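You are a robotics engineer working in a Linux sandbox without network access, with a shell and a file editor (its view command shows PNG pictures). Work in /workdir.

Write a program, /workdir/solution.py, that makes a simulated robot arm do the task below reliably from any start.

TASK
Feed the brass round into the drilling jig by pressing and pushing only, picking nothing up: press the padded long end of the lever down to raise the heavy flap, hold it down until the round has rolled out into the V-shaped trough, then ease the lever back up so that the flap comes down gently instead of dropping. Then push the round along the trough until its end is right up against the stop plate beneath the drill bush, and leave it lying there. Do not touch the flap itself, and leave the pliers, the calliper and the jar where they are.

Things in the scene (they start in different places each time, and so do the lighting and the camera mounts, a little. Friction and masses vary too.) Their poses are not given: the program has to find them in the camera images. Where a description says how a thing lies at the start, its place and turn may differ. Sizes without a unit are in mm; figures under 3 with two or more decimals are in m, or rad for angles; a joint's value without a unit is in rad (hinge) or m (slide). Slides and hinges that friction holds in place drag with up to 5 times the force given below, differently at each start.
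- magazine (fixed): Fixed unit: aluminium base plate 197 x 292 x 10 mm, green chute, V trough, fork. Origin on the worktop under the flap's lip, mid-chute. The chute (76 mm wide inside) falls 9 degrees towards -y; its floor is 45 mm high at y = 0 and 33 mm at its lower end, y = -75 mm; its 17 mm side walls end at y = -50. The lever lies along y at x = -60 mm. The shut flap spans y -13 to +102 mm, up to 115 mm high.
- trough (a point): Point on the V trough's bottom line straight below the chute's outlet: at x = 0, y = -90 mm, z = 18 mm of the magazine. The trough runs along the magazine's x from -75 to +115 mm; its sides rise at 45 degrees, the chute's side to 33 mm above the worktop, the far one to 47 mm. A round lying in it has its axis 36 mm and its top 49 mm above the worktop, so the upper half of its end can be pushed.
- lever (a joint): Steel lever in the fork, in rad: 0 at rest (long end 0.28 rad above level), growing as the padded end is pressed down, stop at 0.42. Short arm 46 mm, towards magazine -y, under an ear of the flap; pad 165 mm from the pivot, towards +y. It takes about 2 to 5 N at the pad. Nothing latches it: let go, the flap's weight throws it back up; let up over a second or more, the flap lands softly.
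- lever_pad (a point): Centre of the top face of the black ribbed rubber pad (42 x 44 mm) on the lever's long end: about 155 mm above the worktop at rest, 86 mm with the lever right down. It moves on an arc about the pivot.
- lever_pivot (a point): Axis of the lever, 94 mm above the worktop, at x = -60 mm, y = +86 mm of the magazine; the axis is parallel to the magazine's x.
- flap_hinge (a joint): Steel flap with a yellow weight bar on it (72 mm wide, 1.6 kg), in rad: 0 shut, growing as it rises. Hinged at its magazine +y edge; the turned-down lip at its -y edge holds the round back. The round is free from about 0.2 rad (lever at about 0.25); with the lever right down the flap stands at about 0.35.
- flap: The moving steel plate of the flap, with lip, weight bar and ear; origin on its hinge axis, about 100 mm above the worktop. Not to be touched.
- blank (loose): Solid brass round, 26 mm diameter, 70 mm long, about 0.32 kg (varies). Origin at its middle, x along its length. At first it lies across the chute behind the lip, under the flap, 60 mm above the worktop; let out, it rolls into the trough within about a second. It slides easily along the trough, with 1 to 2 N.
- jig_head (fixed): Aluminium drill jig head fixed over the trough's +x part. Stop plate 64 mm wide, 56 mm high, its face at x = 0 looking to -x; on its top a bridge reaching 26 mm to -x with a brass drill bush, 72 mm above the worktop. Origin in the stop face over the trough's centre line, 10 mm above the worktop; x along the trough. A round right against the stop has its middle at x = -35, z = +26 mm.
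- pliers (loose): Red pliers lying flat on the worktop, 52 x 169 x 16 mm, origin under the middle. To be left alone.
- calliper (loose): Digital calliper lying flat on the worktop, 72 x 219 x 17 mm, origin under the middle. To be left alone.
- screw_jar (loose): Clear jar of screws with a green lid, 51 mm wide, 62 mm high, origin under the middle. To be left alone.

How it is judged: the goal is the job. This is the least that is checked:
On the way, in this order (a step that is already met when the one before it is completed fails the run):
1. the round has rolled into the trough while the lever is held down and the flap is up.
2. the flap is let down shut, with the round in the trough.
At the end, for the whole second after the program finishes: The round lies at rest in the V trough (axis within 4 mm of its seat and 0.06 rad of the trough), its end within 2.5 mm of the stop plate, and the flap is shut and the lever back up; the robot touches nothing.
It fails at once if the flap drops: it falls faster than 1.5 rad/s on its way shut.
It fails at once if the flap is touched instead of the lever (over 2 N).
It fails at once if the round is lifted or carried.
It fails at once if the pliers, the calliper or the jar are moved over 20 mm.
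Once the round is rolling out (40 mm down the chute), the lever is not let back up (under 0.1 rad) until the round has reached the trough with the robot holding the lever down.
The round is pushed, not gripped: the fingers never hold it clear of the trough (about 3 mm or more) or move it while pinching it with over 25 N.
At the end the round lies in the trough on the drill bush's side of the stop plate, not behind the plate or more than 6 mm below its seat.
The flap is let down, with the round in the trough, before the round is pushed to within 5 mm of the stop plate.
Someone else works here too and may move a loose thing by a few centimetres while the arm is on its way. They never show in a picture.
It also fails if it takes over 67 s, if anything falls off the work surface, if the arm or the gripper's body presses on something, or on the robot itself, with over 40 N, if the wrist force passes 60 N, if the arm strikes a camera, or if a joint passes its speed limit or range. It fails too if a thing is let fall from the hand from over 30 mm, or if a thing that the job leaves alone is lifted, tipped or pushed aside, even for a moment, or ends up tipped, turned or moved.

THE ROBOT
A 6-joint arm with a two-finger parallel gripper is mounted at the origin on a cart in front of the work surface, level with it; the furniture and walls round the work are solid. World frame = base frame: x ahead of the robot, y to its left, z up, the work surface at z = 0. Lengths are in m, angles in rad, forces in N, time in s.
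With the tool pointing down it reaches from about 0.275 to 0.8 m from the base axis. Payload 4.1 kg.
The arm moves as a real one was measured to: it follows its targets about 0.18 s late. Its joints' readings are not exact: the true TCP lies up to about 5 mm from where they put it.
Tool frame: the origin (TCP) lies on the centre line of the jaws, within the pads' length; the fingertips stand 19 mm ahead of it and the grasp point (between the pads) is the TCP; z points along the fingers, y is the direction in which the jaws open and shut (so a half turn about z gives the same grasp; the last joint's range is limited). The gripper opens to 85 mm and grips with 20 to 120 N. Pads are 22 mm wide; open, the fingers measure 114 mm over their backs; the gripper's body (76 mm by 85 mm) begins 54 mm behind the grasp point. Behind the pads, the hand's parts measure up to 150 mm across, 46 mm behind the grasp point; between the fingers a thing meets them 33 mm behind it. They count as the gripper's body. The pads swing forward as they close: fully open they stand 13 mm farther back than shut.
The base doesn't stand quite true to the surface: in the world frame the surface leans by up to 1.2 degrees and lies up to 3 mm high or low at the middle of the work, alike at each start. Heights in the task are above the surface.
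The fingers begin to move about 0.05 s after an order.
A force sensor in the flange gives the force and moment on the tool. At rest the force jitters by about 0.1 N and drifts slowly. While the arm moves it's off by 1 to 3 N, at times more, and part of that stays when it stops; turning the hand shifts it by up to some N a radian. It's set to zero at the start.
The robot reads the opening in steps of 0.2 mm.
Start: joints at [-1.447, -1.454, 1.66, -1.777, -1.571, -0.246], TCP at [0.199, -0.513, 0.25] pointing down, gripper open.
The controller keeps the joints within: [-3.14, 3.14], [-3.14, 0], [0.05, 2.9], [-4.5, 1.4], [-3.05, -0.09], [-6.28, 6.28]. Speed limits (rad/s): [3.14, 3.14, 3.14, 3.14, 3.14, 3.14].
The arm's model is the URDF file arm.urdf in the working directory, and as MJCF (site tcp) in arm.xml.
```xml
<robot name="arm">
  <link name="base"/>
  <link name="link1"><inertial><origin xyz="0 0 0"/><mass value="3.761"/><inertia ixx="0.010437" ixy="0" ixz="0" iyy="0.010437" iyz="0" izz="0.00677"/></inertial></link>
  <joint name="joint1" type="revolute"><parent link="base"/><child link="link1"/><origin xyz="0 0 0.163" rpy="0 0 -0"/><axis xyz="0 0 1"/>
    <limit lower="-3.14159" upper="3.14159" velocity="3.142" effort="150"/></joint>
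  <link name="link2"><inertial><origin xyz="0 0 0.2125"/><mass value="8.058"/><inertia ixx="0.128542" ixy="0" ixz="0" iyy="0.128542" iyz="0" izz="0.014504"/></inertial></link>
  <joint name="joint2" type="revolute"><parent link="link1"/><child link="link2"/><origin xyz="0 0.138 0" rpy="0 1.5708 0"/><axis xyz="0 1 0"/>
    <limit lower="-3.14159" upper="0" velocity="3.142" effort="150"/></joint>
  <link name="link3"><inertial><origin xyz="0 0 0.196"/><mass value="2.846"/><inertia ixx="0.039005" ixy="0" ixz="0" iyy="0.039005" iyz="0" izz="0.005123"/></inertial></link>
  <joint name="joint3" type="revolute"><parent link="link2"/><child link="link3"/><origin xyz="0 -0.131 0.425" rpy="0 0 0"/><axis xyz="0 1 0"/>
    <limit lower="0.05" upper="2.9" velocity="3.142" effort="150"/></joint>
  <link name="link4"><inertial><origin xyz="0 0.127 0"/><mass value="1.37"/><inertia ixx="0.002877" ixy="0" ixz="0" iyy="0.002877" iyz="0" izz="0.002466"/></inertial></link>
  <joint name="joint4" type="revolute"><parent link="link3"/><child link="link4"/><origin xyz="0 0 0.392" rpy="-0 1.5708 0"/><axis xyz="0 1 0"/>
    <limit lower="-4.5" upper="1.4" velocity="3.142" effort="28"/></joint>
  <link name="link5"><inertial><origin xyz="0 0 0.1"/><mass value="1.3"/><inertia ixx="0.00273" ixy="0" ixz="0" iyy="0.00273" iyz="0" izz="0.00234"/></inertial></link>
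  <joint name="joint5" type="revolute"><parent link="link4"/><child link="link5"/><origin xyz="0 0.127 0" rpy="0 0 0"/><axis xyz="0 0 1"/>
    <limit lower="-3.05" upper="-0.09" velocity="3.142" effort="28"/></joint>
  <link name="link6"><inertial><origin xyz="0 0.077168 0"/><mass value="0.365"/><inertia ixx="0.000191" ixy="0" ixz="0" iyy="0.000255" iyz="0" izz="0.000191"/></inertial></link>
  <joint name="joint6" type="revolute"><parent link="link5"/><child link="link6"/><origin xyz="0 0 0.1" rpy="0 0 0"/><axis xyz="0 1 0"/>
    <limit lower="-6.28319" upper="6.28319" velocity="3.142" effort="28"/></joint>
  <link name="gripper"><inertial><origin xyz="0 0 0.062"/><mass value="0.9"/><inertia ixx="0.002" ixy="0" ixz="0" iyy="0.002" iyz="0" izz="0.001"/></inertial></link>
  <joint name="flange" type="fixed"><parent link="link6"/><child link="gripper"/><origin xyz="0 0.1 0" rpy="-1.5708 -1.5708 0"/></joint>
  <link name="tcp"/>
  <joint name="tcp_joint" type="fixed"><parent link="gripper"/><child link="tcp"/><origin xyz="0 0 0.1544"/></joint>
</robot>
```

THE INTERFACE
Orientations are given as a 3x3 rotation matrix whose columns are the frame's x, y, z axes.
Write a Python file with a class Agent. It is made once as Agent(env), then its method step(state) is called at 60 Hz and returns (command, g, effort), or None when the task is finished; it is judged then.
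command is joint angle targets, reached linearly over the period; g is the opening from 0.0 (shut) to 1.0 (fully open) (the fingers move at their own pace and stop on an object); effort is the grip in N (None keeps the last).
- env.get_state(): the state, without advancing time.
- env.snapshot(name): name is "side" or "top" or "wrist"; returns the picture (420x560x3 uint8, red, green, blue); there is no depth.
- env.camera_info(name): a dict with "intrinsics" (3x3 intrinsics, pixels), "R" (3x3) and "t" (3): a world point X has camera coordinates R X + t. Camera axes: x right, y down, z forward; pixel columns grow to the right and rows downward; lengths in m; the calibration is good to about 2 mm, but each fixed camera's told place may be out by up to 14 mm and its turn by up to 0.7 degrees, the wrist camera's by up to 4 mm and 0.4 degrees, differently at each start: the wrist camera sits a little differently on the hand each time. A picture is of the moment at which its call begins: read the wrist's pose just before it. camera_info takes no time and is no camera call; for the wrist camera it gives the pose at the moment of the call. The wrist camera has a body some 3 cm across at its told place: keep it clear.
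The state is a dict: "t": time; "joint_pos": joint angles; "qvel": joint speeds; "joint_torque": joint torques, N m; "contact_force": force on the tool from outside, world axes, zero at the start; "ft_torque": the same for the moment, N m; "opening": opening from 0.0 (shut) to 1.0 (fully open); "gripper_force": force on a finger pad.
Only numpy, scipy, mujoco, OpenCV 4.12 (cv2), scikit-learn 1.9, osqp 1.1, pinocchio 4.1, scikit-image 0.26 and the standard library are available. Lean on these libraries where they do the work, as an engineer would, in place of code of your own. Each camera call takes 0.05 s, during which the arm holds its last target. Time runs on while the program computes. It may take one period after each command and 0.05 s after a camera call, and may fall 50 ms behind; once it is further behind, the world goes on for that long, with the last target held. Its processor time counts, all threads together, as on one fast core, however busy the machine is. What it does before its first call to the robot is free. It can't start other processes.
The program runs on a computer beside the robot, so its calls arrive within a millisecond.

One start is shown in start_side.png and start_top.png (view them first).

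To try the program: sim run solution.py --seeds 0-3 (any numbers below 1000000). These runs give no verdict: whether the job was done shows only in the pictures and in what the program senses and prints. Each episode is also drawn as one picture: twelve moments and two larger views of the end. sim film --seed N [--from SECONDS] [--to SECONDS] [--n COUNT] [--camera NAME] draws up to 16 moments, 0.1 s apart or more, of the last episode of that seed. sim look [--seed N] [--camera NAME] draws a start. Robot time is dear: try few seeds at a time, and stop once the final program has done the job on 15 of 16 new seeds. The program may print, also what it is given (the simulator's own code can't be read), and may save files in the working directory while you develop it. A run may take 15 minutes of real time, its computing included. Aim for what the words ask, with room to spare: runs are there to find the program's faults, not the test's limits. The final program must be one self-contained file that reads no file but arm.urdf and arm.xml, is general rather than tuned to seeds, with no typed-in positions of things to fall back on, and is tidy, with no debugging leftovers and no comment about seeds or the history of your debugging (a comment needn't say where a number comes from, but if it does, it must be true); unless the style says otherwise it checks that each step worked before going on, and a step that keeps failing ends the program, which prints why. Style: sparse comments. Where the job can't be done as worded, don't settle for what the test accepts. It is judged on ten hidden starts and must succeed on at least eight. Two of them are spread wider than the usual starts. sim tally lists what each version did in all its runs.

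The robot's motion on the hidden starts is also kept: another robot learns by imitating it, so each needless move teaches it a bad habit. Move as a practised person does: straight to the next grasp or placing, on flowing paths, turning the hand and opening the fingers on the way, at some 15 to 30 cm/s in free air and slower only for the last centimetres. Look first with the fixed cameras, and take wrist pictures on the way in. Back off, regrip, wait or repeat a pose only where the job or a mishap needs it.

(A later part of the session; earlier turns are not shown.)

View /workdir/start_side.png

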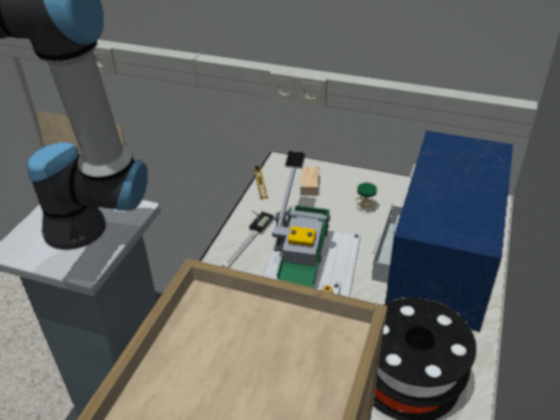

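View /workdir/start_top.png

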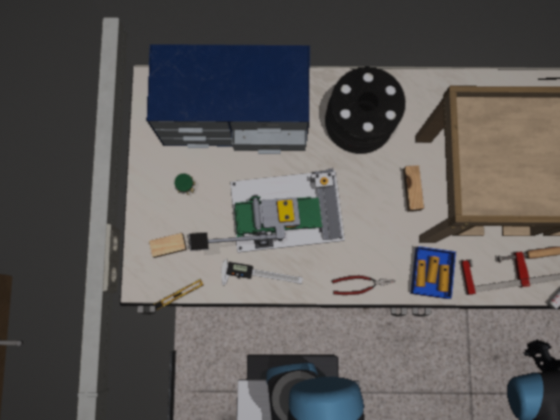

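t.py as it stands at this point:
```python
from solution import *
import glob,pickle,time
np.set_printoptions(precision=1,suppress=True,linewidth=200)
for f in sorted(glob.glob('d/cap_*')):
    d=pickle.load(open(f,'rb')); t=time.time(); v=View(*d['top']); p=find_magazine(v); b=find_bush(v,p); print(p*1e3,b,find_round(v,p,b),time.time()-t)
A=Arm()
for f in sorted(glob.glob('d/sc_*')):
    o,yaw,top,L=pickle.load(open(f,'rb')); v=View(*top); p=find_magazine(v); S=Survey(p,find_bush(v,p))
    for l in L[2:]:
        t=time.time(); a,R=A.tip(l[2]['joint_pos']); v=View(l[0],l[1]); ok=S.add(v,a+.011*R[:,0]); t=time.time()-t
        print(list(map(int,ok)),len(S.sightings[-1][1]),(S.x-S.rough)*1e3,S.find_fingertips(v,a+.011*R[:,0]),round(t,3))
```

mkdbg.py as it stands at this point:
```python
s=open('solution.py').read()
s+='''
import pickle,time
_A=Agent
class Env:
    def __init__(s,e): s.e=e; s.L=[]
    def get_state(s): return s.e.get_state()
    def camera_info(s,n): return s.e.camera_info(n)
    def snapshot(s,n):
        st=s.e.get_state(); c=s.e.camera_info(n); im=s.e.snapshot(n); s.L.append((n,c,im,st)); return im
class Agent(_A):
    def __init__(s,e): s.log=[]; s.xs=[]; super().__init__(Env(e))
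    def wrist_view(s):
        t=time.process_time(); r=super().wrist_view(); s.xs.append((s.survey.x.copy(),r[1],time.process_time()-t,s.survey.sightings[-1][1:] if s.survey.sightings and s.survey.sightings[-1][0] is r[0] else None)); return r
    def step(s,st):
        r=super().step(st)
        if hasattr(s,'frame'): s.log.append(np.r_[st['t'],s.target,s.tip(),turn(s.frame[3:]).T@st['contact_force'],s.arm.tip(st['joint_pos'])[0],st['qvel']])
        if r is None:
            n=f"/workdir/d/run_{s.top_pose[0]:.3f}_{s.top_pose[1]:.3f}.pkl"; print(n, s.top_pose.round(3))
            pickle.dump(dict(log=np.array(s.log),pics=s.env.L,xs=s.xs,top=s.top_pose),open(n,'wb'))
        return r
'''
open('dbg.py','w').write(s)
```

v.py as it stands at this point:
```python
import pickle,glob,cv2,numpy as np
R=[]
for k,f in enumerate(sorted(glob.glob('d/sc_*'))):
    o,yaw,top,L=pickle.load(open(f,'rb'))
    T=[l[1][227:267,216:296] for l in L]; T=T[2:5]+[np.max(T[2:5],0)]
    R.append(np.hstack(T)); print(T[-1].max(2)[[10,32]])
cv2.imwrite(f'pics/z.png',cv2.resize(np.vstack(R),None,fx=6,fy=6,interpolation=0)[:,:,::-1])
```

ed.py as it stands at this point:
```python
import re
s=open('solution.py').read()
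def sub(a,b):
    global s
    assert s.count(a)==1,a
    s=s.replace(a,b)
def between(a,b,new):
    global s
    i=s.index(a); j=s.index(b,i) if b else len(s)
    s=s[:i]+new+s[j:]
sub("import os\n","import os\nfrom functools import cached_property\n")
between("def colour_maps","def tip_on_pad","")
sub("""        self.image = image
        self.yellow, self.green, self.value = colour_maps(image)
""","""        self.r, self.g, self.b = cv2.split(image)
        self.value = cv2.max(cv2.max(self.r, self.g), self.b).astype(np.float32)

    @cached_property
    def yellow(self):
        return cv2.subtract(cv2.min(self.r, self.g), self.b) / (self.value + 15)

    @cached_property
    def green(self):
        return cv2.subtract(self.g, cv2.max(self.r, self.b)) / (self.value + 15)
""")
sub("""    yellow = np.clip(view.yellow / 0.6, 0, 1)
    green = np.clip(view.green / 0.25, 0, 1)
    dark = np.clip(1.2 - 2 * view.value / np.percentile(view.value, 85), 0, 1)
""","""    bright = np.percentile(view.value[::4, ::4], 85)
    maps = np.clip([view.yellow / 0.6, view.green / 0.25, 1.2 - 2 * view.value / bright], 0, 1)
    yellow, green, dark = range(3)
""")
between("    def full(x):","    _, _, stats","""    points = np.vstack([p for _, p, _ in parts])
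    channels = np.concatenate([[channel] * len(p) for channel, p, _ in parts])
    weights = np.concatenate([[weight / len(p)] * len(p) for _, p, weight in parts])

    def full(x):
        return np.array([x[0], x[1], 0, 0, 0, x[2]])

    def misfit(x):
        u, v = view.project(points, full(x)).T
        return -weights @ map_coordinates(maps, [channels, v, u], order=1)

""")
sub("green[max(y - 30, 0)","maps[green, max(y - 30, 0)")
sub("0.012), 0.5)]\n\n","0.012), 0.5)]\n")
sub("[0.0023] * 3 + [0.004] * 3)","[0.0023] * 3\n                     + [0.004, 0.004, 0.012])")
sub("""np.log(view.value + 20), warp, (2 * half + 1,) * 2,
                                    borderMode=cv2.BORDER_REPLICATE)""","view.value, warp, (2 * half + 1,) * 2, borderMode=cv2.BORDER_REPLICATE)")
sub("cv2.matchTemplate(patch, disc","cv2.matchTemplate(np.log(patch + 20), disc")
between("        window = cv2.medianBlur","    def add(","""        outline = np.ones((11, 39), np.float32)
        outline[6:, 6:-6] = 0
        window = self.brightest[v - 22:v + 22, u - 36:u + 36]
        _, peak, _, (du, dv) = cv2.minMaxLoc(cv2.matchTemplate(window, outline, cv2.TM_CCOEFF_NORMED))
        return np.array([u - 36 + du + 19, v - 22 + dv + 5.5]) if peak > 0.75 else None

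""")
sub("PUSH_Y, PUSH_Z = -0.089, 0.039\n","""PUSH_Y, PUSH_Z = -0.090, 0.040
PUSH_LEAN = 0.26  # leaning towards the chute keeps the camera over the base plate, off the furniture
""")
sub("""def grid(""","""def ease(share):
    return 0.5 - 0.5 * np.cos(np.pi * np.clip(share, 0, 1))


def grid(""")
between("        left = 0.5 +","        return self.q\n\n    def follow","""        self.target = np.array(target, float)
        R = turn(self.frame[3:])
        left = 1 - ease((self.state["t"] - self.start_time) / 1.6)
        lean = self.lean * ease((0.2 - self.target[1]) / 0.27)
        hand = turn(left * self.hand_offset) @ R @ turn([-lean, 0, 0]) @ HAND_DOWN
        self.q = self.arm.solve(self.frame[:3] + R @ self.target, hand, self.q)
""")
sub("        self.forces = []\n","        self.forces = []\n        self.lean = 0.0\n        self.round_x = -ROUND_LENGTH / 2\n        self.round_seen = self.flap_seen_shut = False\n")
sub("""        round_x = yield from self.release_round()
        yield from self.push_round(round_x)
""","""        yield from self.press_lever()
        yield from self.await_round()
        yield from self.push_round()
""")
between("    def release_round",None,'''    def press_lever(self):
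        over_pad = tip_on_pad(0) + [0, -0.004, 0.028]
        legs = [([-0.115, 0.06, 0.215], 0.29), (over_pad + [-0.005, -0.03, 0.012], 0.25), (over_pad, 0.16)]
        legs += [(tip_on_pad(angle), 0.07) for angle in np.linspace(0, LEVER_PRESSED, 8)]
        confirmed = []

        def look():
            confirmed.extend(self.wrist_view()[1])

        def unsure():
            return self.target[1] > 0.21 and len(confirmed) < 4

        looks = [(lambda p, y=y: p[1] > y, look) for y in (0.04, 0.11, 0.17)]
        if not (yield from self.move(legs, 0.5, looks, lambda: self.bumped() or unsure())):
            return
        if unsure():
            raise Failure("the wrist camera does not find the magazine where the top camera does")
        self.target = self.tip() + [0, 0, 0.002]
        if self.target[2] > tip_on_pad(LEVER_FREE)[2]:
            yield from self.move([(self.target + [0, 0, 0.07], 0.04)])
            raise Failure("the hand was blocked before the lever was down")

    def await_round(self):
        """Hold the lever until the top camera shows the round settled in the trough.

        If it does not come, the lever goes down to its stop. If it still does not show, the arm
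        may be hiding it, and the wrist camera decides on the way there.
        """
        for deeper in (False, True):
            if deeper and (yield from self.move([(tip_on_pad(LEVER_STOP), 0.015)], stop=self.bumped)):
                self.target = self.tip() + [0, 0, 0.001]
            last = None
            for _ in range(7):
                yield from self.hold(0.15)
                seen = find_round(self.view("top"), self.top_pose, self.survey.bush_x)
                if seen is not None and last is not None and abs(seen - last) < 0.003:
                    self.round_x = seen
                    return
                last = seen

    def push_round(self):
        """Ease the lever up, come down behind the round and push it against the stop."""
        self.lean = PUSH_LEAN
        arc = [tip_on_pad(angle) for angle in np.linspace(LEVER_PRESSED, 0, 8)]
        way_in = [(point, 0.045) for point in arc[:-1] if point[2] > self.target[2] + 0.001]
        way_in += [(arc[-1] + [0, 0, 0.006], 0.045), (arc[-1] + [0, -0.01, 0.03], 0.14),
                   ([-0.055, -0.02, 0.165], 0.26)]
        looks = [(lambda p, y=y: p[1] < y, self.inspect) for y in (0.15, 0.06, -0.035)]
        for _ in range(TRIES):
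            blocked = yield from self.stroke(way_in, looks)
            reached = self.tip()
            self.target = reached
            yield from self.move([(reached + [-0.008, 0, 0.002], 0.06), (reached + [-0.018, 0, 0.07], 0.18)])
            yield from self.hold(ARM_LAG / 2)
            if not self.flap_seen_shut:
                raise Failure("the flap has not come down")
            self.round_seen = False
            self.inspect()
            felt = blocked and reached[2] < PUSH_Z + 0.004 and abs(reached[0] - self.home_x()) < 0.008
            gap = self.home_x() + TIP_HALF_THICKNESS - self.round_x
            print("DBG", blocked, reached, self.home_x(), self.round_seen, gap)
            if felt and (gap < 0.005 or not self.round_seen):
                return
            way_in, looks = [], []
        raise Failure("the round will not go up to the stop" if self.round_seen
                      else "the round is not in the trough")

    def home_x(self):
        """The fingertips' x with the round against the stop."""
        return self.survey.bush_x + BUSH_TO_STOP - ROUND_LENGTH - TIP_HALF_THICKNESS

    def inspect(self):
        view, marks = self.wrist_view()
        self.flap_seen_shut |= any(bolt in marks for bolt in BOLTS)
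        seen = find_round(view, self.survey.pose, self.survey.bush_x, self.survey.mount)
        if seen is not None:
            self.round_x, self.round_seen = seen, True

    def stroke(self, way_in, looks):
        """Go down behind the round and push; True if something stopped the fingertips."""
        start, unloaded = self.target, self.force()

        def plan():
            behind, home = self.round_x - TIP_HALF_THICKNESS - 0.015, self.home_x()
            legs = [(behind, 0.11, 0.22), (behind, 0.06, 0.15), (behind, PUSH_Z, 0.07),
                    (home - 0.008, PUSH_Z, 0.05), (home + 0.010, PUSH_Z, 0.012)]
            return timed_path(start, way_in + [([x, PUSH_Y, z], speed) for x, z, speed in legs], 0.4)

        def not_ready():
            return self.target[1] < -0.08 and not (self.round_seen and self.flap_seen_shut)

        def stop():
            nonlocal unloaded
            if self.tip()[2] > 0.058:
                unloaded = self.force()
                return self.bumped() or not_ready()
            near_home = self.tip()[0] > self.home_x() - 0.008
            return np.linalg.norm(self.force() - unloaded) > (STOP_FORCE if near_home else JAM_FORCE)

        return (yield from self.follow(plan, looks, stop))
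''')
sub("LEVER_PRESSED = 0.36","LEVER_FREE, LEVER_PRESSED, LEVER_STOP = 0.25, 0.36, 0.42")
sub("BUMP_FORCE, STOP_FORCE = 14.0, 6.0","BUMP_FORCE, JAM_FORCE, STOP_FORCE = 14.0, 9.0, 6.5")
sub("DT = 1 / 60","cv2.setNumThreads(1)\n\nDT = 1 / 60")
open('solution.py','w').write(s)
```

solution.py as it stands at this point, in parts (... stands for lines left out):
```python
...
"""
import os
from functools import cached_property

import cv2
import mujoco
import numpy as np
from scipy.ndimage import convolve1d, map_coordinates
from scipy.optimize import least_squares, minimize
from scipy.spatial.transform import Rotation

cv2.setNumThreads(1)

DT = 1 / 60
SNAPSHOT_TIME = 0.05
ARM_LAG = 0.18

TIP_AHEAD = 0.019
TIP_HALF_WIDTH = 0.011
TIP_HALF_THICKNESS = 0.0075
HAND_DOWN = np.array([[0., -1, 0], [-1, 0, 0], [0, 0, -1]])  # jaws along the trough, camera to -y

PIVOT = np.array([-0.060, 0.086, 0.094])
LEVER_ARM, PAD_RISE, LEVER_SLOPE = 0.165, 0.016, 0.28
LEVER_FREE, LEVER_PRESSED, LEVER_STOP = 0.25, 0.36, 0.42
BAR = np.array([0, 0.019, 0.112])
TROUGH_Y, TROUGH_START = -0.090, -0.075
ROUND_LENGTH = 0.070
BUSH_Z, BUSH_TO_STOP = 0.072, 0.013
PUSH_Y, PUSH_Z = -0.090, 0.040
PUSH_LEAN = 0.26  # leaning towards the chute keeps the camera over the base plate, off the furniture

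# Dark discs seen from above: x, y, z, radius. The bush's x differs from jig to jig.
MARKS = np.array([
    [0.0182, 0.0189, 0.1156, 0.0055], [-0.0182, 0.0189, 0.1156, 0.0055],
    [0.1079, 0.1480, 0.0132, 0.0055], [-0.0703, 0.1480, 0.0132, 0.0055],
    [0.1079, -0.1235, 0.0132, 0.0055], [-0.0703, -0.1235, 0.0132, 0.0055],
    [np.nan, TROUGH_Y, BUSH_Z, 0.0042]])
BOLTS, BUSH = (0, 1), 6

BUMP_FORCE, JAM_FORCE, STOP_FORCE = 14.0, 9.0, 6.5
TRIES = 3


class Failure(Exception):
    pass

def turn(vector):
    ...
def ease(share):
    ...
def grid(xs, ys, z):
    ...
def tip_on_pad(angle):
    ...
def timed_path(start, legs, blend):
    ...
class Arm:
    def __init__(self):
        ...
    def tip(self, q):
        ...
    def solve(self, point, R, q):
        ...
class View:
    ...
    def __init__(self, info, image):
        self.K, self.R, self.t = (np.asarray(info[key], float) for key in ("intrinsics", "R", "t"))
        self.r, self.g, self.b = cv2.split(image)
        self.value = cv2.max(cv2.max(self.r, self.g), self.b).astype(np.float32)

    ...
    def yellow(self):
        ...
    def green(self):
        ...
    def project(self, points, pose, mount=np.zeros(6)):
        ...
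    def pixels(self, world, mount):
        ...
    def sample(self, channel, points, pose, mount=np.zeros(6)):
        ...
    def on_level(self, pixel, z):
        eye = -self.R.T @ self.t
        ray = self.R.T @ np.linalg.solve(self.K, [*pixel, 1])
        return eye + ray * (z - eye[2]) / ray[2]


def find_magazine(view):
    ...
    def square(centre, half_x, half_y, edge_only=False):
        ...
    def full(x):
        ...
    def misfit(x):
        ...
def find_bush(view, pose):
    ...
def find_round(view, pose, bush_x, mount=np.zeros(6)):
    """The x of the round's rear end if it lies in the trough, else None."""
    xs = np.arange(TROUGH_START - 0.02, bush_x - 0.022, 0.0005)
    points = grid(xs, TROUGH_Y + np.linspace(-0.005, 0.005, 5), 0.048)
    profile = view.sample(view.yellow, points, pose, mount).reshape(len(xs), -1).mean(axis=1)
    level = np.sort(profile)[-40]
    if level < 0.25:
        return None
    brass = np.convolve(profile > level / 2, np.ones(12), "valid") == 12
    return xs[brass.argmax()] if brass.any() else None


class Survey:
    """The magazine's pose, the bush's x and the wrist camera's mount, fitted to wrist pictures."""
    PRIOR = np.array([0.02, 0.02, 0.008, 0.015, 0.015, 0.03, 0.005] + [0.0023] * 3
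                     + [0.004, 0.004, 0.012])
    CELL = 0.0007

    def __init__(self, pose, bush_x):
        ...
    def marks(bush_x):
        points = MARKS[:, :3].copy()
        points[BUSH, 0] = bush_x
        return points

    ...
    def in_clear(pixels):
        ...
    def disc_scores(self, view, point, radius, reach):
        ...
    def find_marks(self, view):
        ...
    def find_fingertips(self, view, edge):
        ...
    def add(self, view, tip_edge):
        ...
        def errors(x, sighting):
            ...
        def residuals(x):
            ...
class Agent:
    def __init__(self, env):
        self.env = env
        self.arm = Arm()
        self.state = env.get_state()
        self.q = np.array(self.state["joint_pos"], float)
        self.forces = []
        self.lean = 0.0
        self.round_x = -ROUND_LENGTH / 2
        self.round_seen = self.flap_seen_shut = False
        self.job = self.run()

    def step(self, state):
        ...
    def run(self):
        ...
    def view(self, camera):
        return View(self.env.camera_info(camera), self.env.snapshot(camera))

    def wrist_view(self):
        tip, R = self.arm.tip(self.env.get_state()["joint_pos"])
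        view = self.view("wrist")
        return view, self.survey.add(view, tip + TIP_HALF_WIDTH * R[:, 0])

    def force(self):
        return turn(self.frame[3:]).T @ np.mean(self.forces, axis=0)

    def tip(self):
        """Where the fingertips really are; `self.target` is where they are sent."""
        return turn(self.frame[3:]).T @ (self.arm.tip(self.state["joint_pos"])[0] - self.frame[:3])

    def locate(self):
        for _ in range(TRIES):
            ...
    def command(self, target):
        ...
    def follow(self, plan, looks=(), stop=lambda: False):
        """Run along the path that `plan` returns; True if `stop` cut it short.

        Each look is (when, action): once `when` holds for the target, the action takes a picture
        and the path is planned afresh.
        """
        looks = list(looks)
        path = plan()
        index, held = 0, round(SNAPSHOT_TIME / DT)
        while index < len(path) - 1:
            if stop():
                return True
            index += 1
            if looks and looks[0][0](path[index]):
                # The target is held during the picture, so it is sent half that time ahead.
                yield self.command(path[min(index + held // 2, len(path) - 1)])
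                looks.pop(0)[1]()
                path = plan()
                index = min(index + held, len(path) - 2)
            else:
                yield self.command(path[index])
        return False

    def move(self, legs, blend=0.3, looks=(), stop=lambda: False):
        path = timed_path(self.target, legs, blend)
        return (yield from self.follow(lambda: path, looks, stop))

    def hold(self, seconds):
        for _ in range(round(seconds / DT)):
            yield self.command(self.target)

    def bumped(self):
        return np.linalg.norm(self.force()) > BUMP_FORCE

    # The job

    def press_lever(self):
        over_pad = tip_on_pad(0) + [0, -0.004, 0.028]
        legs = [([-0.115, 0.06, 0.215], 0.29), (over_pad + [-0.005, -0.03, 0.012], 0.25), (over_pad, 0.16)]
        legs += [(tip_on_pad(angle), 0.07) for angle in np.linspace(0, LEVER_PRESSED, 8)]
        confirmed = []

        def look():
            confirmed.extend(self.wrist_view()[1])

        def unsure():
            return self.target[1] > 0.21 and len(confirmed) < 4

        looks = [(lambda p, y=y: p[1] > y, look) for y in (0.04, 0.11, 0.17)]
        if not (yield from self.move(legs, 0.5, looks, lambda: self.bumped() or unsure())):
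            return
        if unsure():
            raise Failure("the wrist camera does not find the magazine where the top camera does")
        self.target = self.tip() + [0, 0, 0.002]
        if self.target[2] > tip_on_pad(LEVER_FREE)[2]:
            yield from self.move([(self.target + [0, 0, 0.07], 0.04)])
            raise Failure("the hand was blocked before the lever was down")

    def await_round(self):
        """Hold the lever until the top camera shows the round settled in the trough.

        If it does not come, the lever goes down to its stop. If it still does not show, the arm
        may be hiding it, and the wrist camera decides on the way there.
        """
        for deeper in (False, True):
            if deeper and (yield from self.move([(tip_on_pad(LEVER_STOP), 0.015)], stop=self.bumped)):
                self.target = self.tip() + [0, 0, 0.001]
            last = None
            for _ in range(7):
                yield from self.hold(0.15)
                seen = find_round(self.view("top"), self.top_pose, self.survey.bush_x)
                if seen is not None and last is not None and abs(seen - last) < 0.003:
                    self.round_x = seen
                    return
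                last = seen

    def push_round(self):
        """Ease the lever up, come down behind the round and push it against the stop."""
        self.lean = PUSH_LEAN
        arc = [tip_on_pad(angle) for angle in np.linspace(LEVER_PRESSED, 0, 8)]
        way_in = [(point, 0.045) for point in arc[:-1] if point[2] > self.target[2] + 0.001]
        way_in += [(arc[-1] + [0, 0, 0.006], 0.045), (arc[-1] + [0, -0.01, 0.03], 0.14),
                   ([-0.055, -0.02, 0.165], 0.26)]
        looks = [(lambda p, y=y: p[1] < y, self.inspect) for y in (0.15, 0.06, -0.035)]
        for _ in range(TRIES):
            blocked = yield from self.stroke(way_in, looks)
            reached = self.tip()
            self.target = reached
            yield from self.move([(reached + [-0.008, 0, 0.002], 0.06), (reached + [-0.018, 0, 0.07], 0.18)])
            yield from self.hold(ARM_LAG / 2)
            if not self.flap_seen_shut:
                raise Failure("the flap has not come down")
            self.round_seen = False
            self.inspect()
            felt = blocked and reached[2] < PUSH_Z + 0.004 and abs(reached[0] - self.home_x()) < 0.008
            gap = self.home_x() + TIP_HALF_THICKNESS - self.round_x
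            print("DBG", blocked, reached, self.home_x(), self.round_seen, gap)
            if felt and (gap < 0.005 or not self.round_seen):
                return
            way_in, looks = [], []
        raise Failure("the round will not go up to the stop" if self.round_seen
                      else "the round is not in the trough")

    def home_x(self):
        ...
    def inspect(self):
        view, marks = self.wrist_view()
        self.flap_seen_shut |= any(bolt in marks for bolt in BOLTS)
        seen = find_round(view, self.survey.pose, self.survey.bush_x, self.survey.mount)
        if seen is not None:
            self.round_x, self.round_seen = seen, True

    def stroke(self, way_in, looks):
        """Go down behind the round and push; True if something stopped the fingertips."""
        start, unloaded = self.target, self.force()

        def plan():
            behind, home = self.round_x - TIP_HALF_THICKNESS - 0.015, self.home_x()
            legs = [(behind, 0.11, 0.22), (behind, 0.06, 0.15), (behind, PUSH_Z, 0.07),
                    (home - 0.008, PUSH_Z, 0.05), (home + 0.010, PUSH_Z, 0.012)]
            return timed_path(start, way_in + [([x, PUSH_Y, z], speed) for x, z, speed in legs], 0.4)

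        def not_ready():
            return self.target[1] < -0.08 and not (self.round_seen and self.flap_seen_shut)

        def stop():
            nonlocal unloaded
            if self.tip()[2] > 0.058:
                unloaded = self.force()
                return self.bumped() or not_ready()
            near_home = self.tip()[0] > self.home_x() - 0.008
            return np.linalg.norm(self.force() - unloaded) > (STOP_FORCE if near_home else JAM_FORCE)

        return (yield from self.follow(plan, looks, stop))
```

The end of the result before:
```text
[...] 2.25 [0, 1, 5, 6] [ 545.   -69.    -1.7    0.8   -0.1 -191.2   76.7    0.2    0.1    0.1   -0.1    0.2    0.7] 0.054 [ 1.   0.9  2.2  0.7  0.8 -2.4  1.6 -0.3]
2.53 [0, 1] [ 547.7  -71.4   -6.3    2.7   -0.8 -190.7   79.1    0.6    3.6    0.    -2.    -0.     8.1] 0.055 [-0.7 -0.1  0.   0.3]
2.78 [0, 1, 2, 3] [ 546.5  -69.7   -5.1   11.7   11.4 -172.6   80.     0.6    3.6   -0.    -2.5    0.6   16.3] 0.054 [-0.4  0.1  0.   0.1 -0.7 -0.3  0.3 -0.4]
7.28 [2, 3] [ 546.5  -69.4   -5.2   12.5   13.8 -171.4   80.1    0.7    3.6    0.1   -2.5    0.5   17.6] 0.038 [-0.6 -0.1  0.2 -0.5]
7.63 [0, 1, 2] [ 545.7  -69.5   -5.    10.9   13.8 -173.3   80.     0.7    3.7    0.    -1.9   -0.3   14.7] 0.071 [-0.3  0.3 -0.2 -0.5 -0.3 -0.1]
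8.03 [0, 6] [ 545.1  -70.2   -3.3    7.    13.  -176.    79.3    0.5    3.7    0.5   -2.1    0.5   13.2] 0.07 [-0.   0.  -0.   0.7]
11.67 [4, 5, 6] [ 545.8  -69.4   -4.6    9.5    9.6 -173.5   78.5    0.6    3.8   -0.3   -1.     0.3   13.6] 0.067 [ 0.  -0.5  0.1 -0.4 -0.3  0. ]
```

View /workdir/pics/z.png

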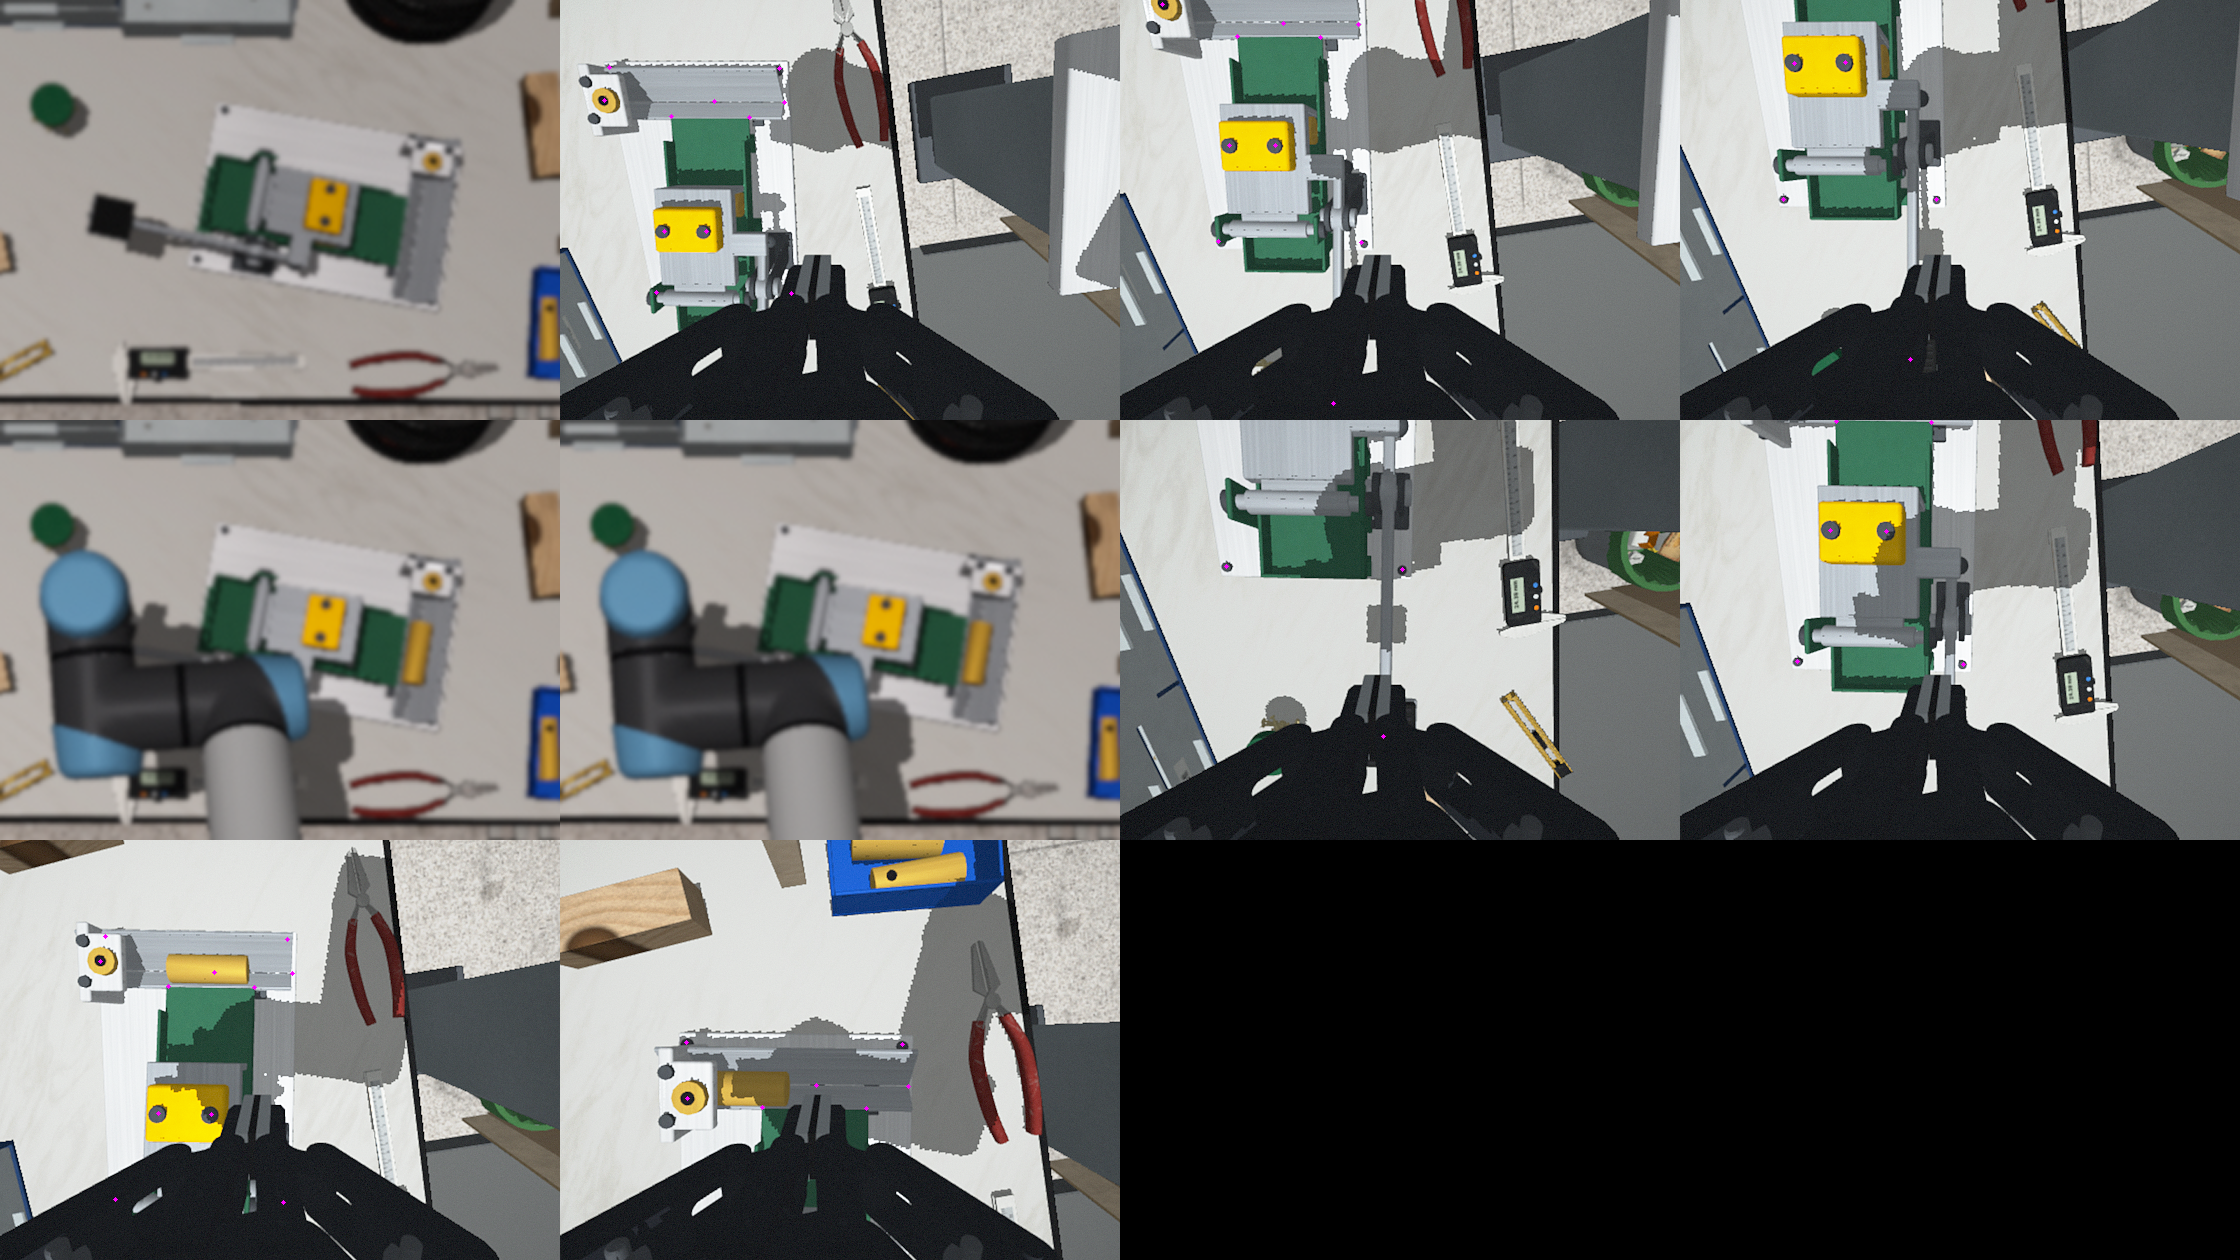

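```bash
cd /workdir; cat > rect.py <<'E'
import pickle,sys
from solution import *
D=pickle.load(open(sys.argv[1],'rb')); W=[p for p in D['pics'] if p[0]=='wrist']
T=[]
for k in (-2,-1):
  row=[]
  for z in (.066,.048):
    n,c,im,st=W[k]; x=D['xs'][k][0]; V=View(c,im)
    xs=x[6]+np.arange(-80,30,1/8)*1e-3; ys=-.09+np.arange(-40,40,1/8)*1e-3
    X,Y=np.meshgrid(xs,ys); p=V.project(np.c_[X.ravel(),Y.ravel(),np.full(X.size,z)],x[:6],x[7:]).astype('f4').reshape(*X.shape,2)
    r=cv2.remap(im,p,None,cv2.INTER_CUBIC)
    for m in range(-80,30,5): cv2.line(r,((m+80)*8,0),((m+80)*8,640),(255,0,0) if m==0 else (0,0,255),1); cv2.putText(r,str(m),((m+80)*8,12),0,.4,(255,0,0))
    row.append(r)
  T.append(np.hstack(row))
cv2.imwrite('pics/z.png',np.vstack(T)[:,:,::-1])
E
python3 rect.py d/run_0.553_-0.069.pkl; sim film --seed 0 --from 4.0 --to 5.5 --n 16 --camera top
```

View /workdir/pics/z.png

```text
picture: /workdir/pics/part_0_0.png
```

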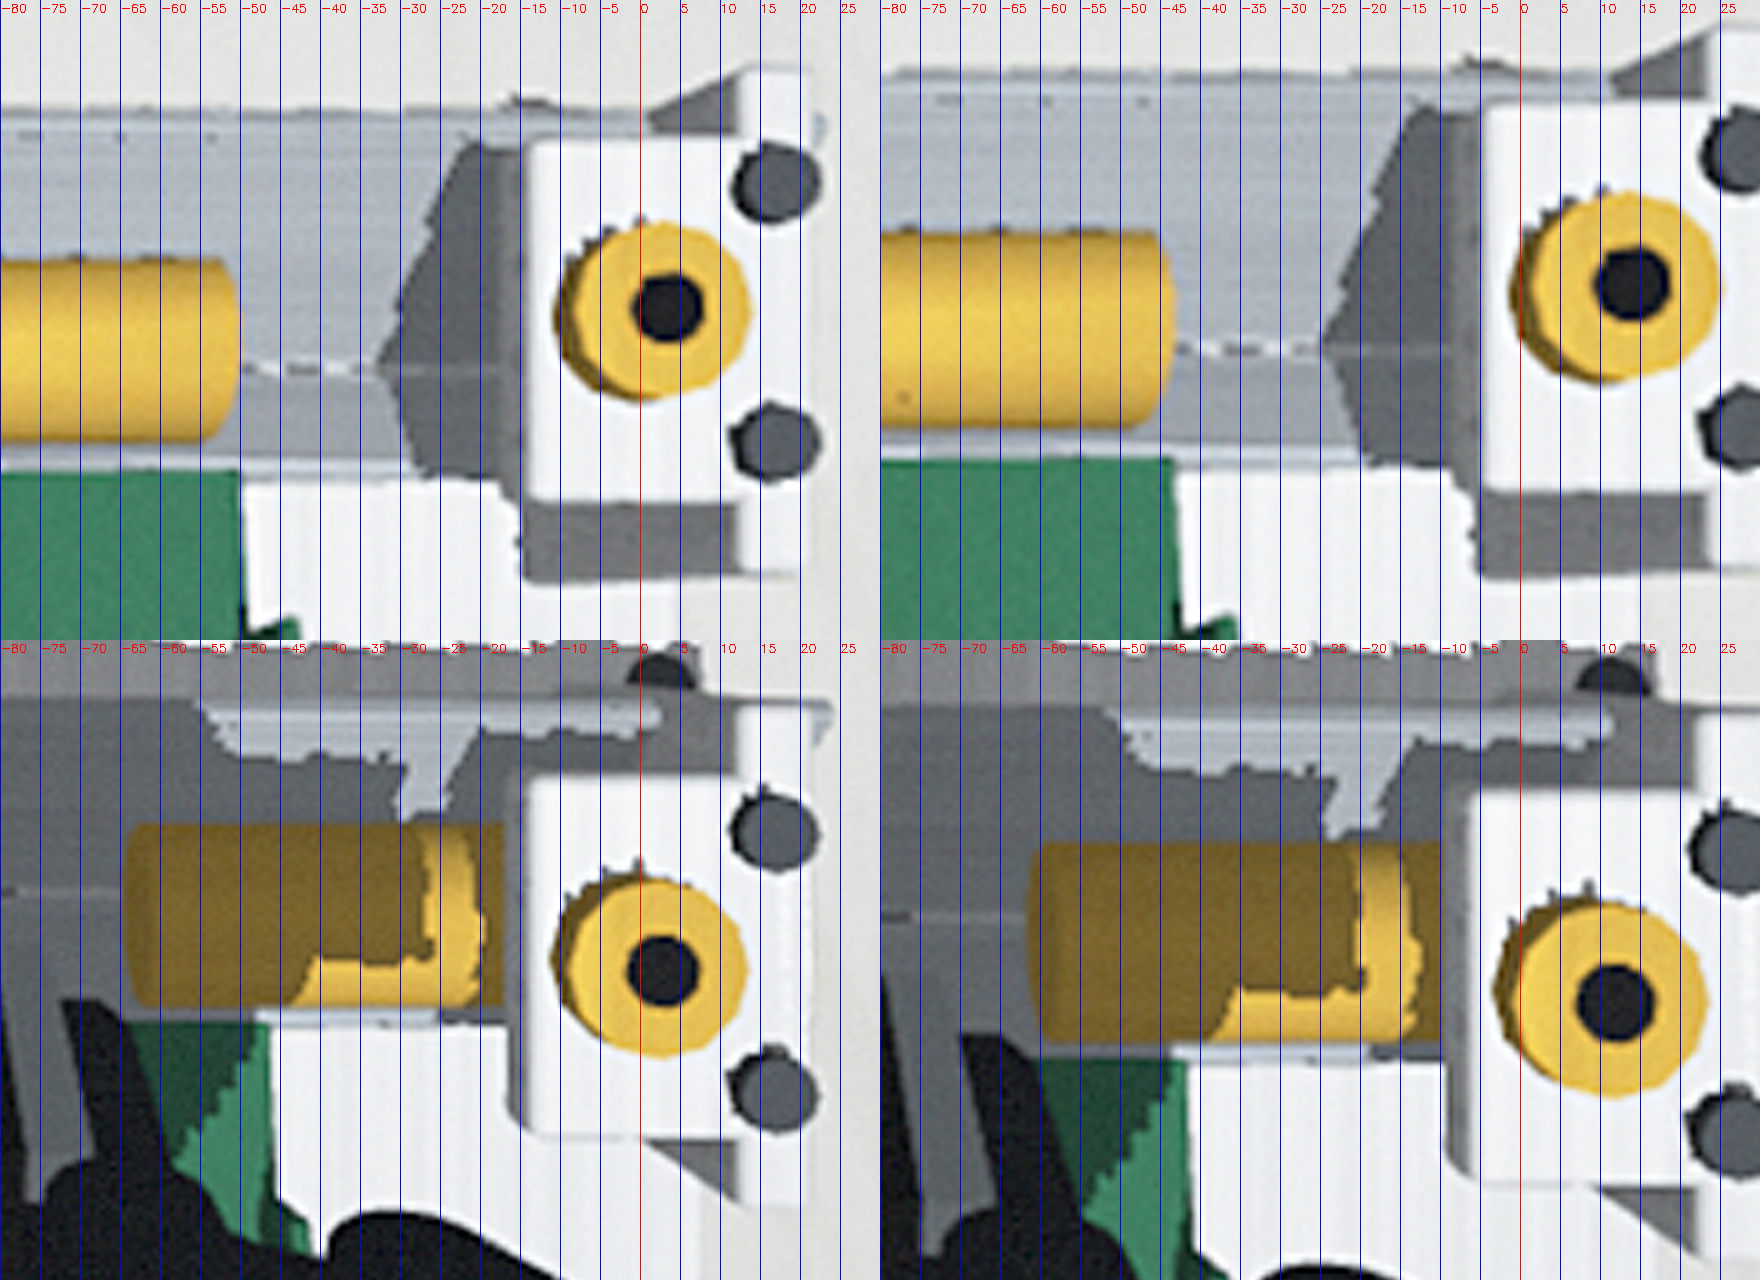

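View /workdir/pics/part_0_0.png

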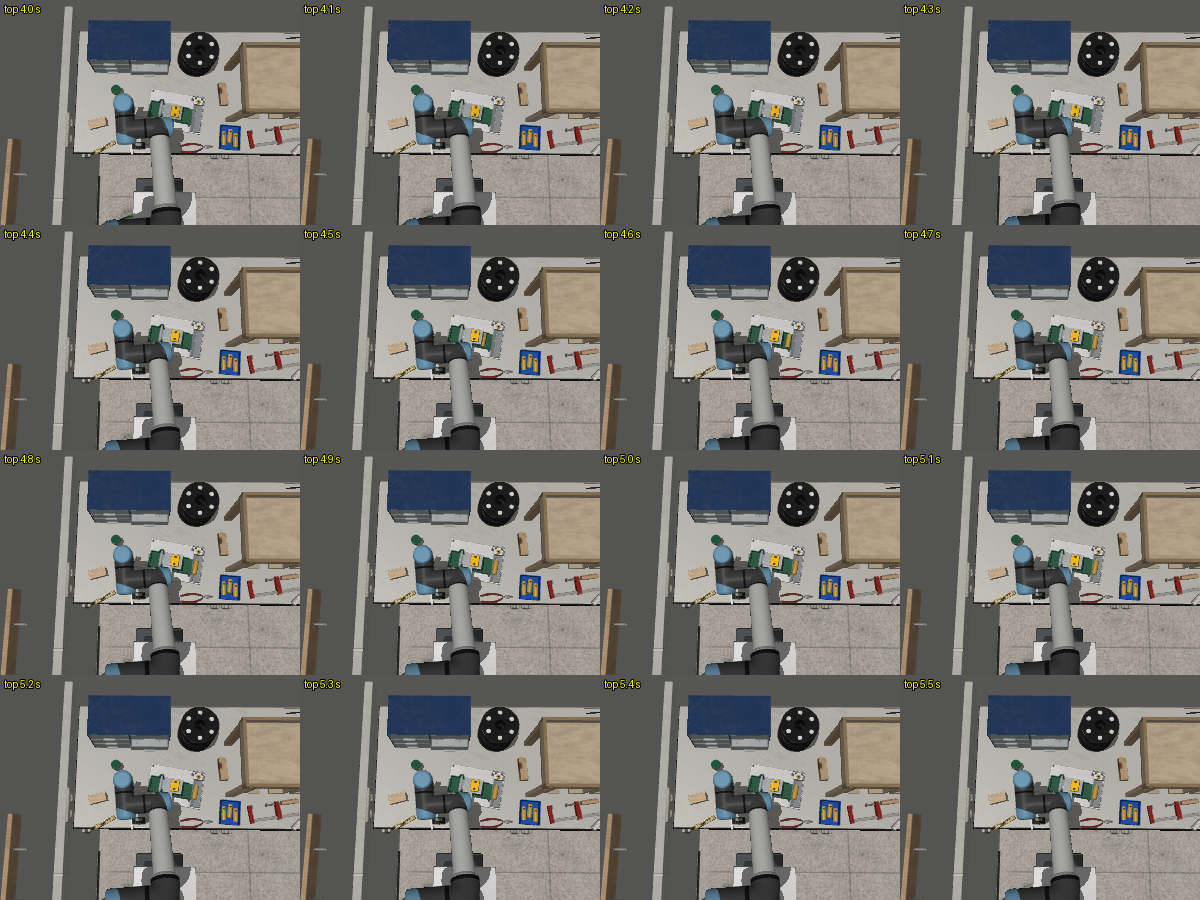

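```bash
cd /workdir; cat > ed2.py <<'E'
exec(open('ed.py').read().split('sub("import os')[0])
sub("ARM_LAG = 0.18\n","")
sub("TIP_HALF_THICKNESS = 0.0075","TIP_HALF_THICKNESS = 0.011")
sub("0.072, 0.013","0.072, 0.012")
between("# Dark discs","BUMP_FORCE,","""# Dark discs seen from above: x, y, z, radius. The jig head's x are counted from the bush.
MARKS = np.array([
    [0.0182, 0.0189, 0.1156, 0.0055], [-0.0182, 0.0189, 0.1156, 0.0055],
    [0.1079, 0.1480, 0.0132, 0.0055], [-0.0703, 0.1480, 0.0132, 0.0055],
    [0.0, TROUGH_Y, BUSH_Z, 0.0042],
    [0.0160, TROUGH_Y - 0.016, 0.068, 0.005], [0.0160, TROUGH_Y + 0.016, 0.068, 0.005]])
ON_FLAP, ON_JIG = [0, 1], [4, 5, 6]

""")
sub("points[BUSH, 0] = bush_x","points[ON_JIG, 0] += bush_x")
sub("any(bolt in marks for bolt in BOLTS)","any(mark in ON_FLAP for mark in marks)")
sub("else 55","else 60")
sub("slack = 8\n","slack = 7\n")
between("    xs = np.arange(TROUGH_START","class Survey","""    xs = np.arange(TROUGH_START - 0.02, bush_x - 0.022, 0.0005)
    points = grid(xs, TROUGH_Y + np.linspace(-0.005, 0.005, 5), ROUND_TOP)
    profile = view.sample(view.yellow, points, pose, mount).reshape(len(xs), -1).mean(axis=1)
    level = np.sort(profile)[-40]
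    if level < 0.22:
        return None
    runs, _ = label(profile > 0.55 * level)
    brass = xs[runs == np.bincount(runs)[1:].argmax() + 1]
    if np.ptp(brass) < 0.015:
        return None
    # Seen from behind, the outline is the end face's lower rim.
    eye = turn(pose[3:]).T @ (view.eye - pose[:3])
    return brass[0] + max(brass[0] - eye[0], 0) * (ROUND_TOP - ROUND_BOTTOM) / (eye[2] - ROUND_TOP)


""")
sub("ROUND_LENGTH = 0.070","ROUND_LENGTH, ROUND_TOP, ROUND_BOTTOM = 0.070, 0.048, 0.024")
sub("import convolve1d, map","import convolve1d, label, map")
sub("        eye = -self.R.T @ self.t\n","")
sub("return eye + ray * (z - eye[2]) / ray[2]","return self.eye + ray * (z - self.eye[2]) / ray[2]")
sub("        self.r, self.g","        self.eye = -self.R.T @ self.t\n        self.r, self.g")
between("    def force(self)","    def tip(self):","""    def load(self, in_free_air=False):
        \"\"\"Force on the hand. In free air the sensor's wandering zero is followed.\"\"\"
        change = np.mean(self.forces, axis=0) - self.force_zero
        if in_free_air:
            self.force_zero += 0.1 * change
        return np.linalg.norm(change)

""")
sub("        self.forces = []\n","        self.forces, self.force_zero = [], np.zeros(3)\n")
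between("    def bumped","    # The job","")
between("        index, held = 0","        return False\n","""        index, held = 0, round(SNAPSHOT_TIME / DT)
        offset = np.zeros(3)
        while index < len(path) - 1:
            if stop():
                return True
            index += 1
            offset *= 0.88
            if looks and looks[0][0](path[index]):
                # The target is held during the picture, so it is sent half that time ahead.
                yield self.command(path[min(index + held // 2, len(path) - 1)] + offset)
                looks.pop(0)[1]()
                old, path = path, plan()
                index = min(index + held, len(old) - 2, len(path) - 2)
                offset += old[index] - path[index]
            else:
                yield self.command(path[index] + offset)
""")
sub("""        looks = [(lambda p, y=y: p[1] > y, look) for y in (0.04, 0.11, 0.17)]
        if not (yield from self.move(legs, 0.5, looks, lambda: self.bumped() or unsure())):
""","""        def stop():
            return self.load(in_free_air=self.tip()[2] > over_pad[2] - 0.015) > BUMP_FORCE or unsure()

        looks = [(lambda p, y=y: p[1] > y, look) for y in (0.04, 0.11, 0.18)]
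        if not (yield from self.move(legs, 0.5, looks, stop)):
""")
sub("""            if deeper and (yield from self.move([(tip_on_pad(LEVER_STOP), 0.015)], stop=self.bumped)):
""","""            if deeper and (yield from self.move([(tip_on_pad(LEVER_STOP), 0.015)],
                                                stop=lambda: self.load() > BUMP_FORCE)):
""")
sub("looks = [(lambda p, y=y: p[1] < y, self.inspect) for y in (0.15, 0.06, -0.035)]",
"""looks = [(lambda p: p[1] < 0.06, self.inspect), (lambda p: p[1] < -0.02, self.inspect),
                 (lambda p: p[2] < 0.11, self.inspect)]""")
sub("            yield from self.hold(ARM_LAG / 2)\n","")
sub("gap < 0.005","gap < 0.003")
sub("start, unloaded = self.target, self.force()","start = self.target")
sub("TIP_HALF_THICKNESS - 0.015","TIP_HALF_THICKNESS - 0.013")
sub("(home - 0.008, PUSH_Z, 0.05)","(home - 0.006, PUSH_Z, 0.06)")
between("        def not_ready","        return (yield from self.follow(plan","""        def stop():
            x, y, z = self.tip()
            if y > 0.2:
                return self.load(in_free_air=z > tip_on_pad(0)[2] + 0.008) > 2 * BUMP_FORCE
            if z > 0.058:
                unsure = self.target[2] < 0.09 and not (self.round_seen and self.flap_seen_shut)
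                return self.load(in_free_air=True) > BUMP_FORCE or unsure
            return self.load() > (STOP_FORCE if x > self.home_x() - 0.006 else JAM_FORCE)

""")
open('solution.py','w').write(s)
E
python3 ed2.py; python3 t.py | tail -12; python3 mkdbg.py; sim run dbg.py --seeds 1-6
```

```text
[0, 1, 4, 5, 6] 5 [-6.8  0.3 -2.   0.8  0.3 -0.7 -0.8  0.2  0.3  0.1 -0.2  0.2  0.2] [257.  254.5] 0.058
[0, 1, 2, 3] 4 [-7.5 -0.8 -4.8  8.7 13.2 10.5  2.5  0.6  3.7 -0.  -1.7  0.7 16.8] [257.  254.5] 0.054
[2, 3] 2 [-7.2 -0.5 -5.5 11.5 13.6 12.6  2.8  0.6  3.6  0.  -2.4  0.8 17.7] [257.  254.5] 0.047
[0, 1, 2, 3] 4 [-7.1 -0.4 -5.7 11.2 11.6 13.1  2.7  0.7  3.7  0.  -2.3  0.4 17.9] [257.  254.5] 0.04
[4, 5, 6] 3 [-7.9 -0.6 -5.4  9.6 14.9  8.6  2.   0.7  3.6  0.  -2.4 -0.2 14.7] [257.  254.5] 0.077
[4, 5, 6] 3 [-8.  -0.7 -4.9  7.2 15.4  7.7  2.   0.6  3.6 -0.  -2.4  0.4 14. ] [257.  254.5] 0.062
[0, 1, 4, 5, 6] 5 [-0.6 -2.1 -2.6  1.   0.9 -1.5 -0.7 -0.1 -0.8  0.3  0.4  0.1  0.9] [256.  243.5] 0.048
[0, 1, 2, 3] 4 [-0.8  2.3 -4.9  8.6 16.5  1.2  4.2  0.6 -1.8  0.6  0.2  0.8 21.4] [257.  242.5] 0.048
[2, 3] 2 [-0.5  2.7 -6.  11.7 17.5  3.   4.6  0.6 -1.9  0.7 -0.6  0.9 21.7] [257.  242.5] 0.04
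[0, 1, 2, 3] 4 [-0.6  2.7 -5.9 11.6 16.   2.3  4.6  0.7 -1.9  0.7 -0.5  0.5 21.7] [257.  242.5] 0.039
[4, 5, 6] 3 [-1.1  2.6 -5.9 10.9 18.1 -1.   4.3  0.7 -1.9  0.7 -0.5  0.2 19.3] [257.  242.5] 0.057
[4, 5, 6] 3 [-0.9  2.3 -5.5  8.9 17.5 -0.6  4.2  0.6 -1.9  0.7 -0.7  0.7 20.6] [257.  242.5] 0.05
seed 1: ran (12.93 s)
  peaks (forces smoothed over 0.04 s; joint_speed as a share of its limit): {'wrist_N': 12.72, 'joint_speed': 0.25}
  printed:
    DBG True [-0.00075742 -0.09005061  0.03995881] -0.0019771964423512707 True -0.0021484460573329995
    The round lies against the stop and the flap is shut.
    /workdir/d/run_0.555_0.033.pkl [0.555 0.033 0.    0.    0.    0.16 ]
seed 2: ran (13.28 s)
  peaks (forces smoothed over 0.04 s; joint_speed as a share of its limit): {'wrist_N': 11.46, 'joint_speed': 0.32}
  printed:
    DBG True [ 0.00643189 -0.08998712  0.03989146] 0.004185548801890298 True -0.002443271607395832
    The round lies against the stop and the flap is shut.
    /workdir/d/run_0.604_0.040.pkl [ 0.604  0.04   0.     0.     0.    -0.151]
seed 3: ran (12.43 s)
  peaks (forces smoothed over 0.04 s; joint_speed as a share of its limit): {'wrist_N': 11.2, 'joint_speed': 0.27}
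  printed:
    DBG True [-0.00682783 -0.09005447  0.0399189 ] -0.007793212781509257 True -0.0019441541756030608
    The round lies against the stop and the flap is shut.
    /workdir/d/run_0.573_-0.114.pkl [ 0.573 -0.114  0.     0.     0.     0.041]
seed 4: ran (12.63 s)
  peaks (forces smoothed over 0.04 s; joint_speed as a share of its limit): {'wrist_N': 12.64, 'joint_speed': 0.32}
  printed:
    DBG True [ 0.00475811 -0.0900106   0.03990631] 0.004972396921081864 True -0.002341245931908705
    The round lies against the stop and the flap is shut.
    /workdir/d/run_0.559_-0.087.pkl [ 0.559 -0.087  0.     0.     0.    -0.161]
seed 5: ran (13.22 s)
  peaks (forces smoothed over 0.04 s; joint_speed as a share of its limit): {'wrist_N': 13.33, 'joint_speed': 0.3}
  printed:
    DBG True [-0.00768168 -0.08996727  0.039866  ] -0.00834037279971581 True -0.002030562364309425
    The round lies against the stop and the flap is shut.
    /workdir/d/run_0.597_0.107.pkl [ 0.597  0.107  0.     0.     0.    -0.081]
seed 6: ran (13.25 s)
  peaks (forces smoothed over 0.04 s; joint_speed as a share of its limit): {'wrist_N': 7.15, 'joint_speed': 0.29}
  printed:
    DBG True [ 0.01466844 -0.09000282  0.03985571] 0.013143959875272528 True -0.0025200865176393875
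    The round lies against the stop and the flap is shut.
    /workdir/d/run_0.582_0.013.pkl [ 0.582  0.013  0.     0.     0.    -0.044]
seed 1 drawn, picture: /workdir/pics/film_17_1.png
seed 2 drawn, picture: /workdir/pics/film_17_2.png
seed 3 drawn, picture: /workdir/pics/film_17_3.png
seed 4 drawn, picture: /workdir/pics/film_17_4.png
seed 5 drawn, picture: /workdir/pics/film_17_5.png
seed 6 drawn, picture: /workdir/pics/film_17_6.png
6 run
```

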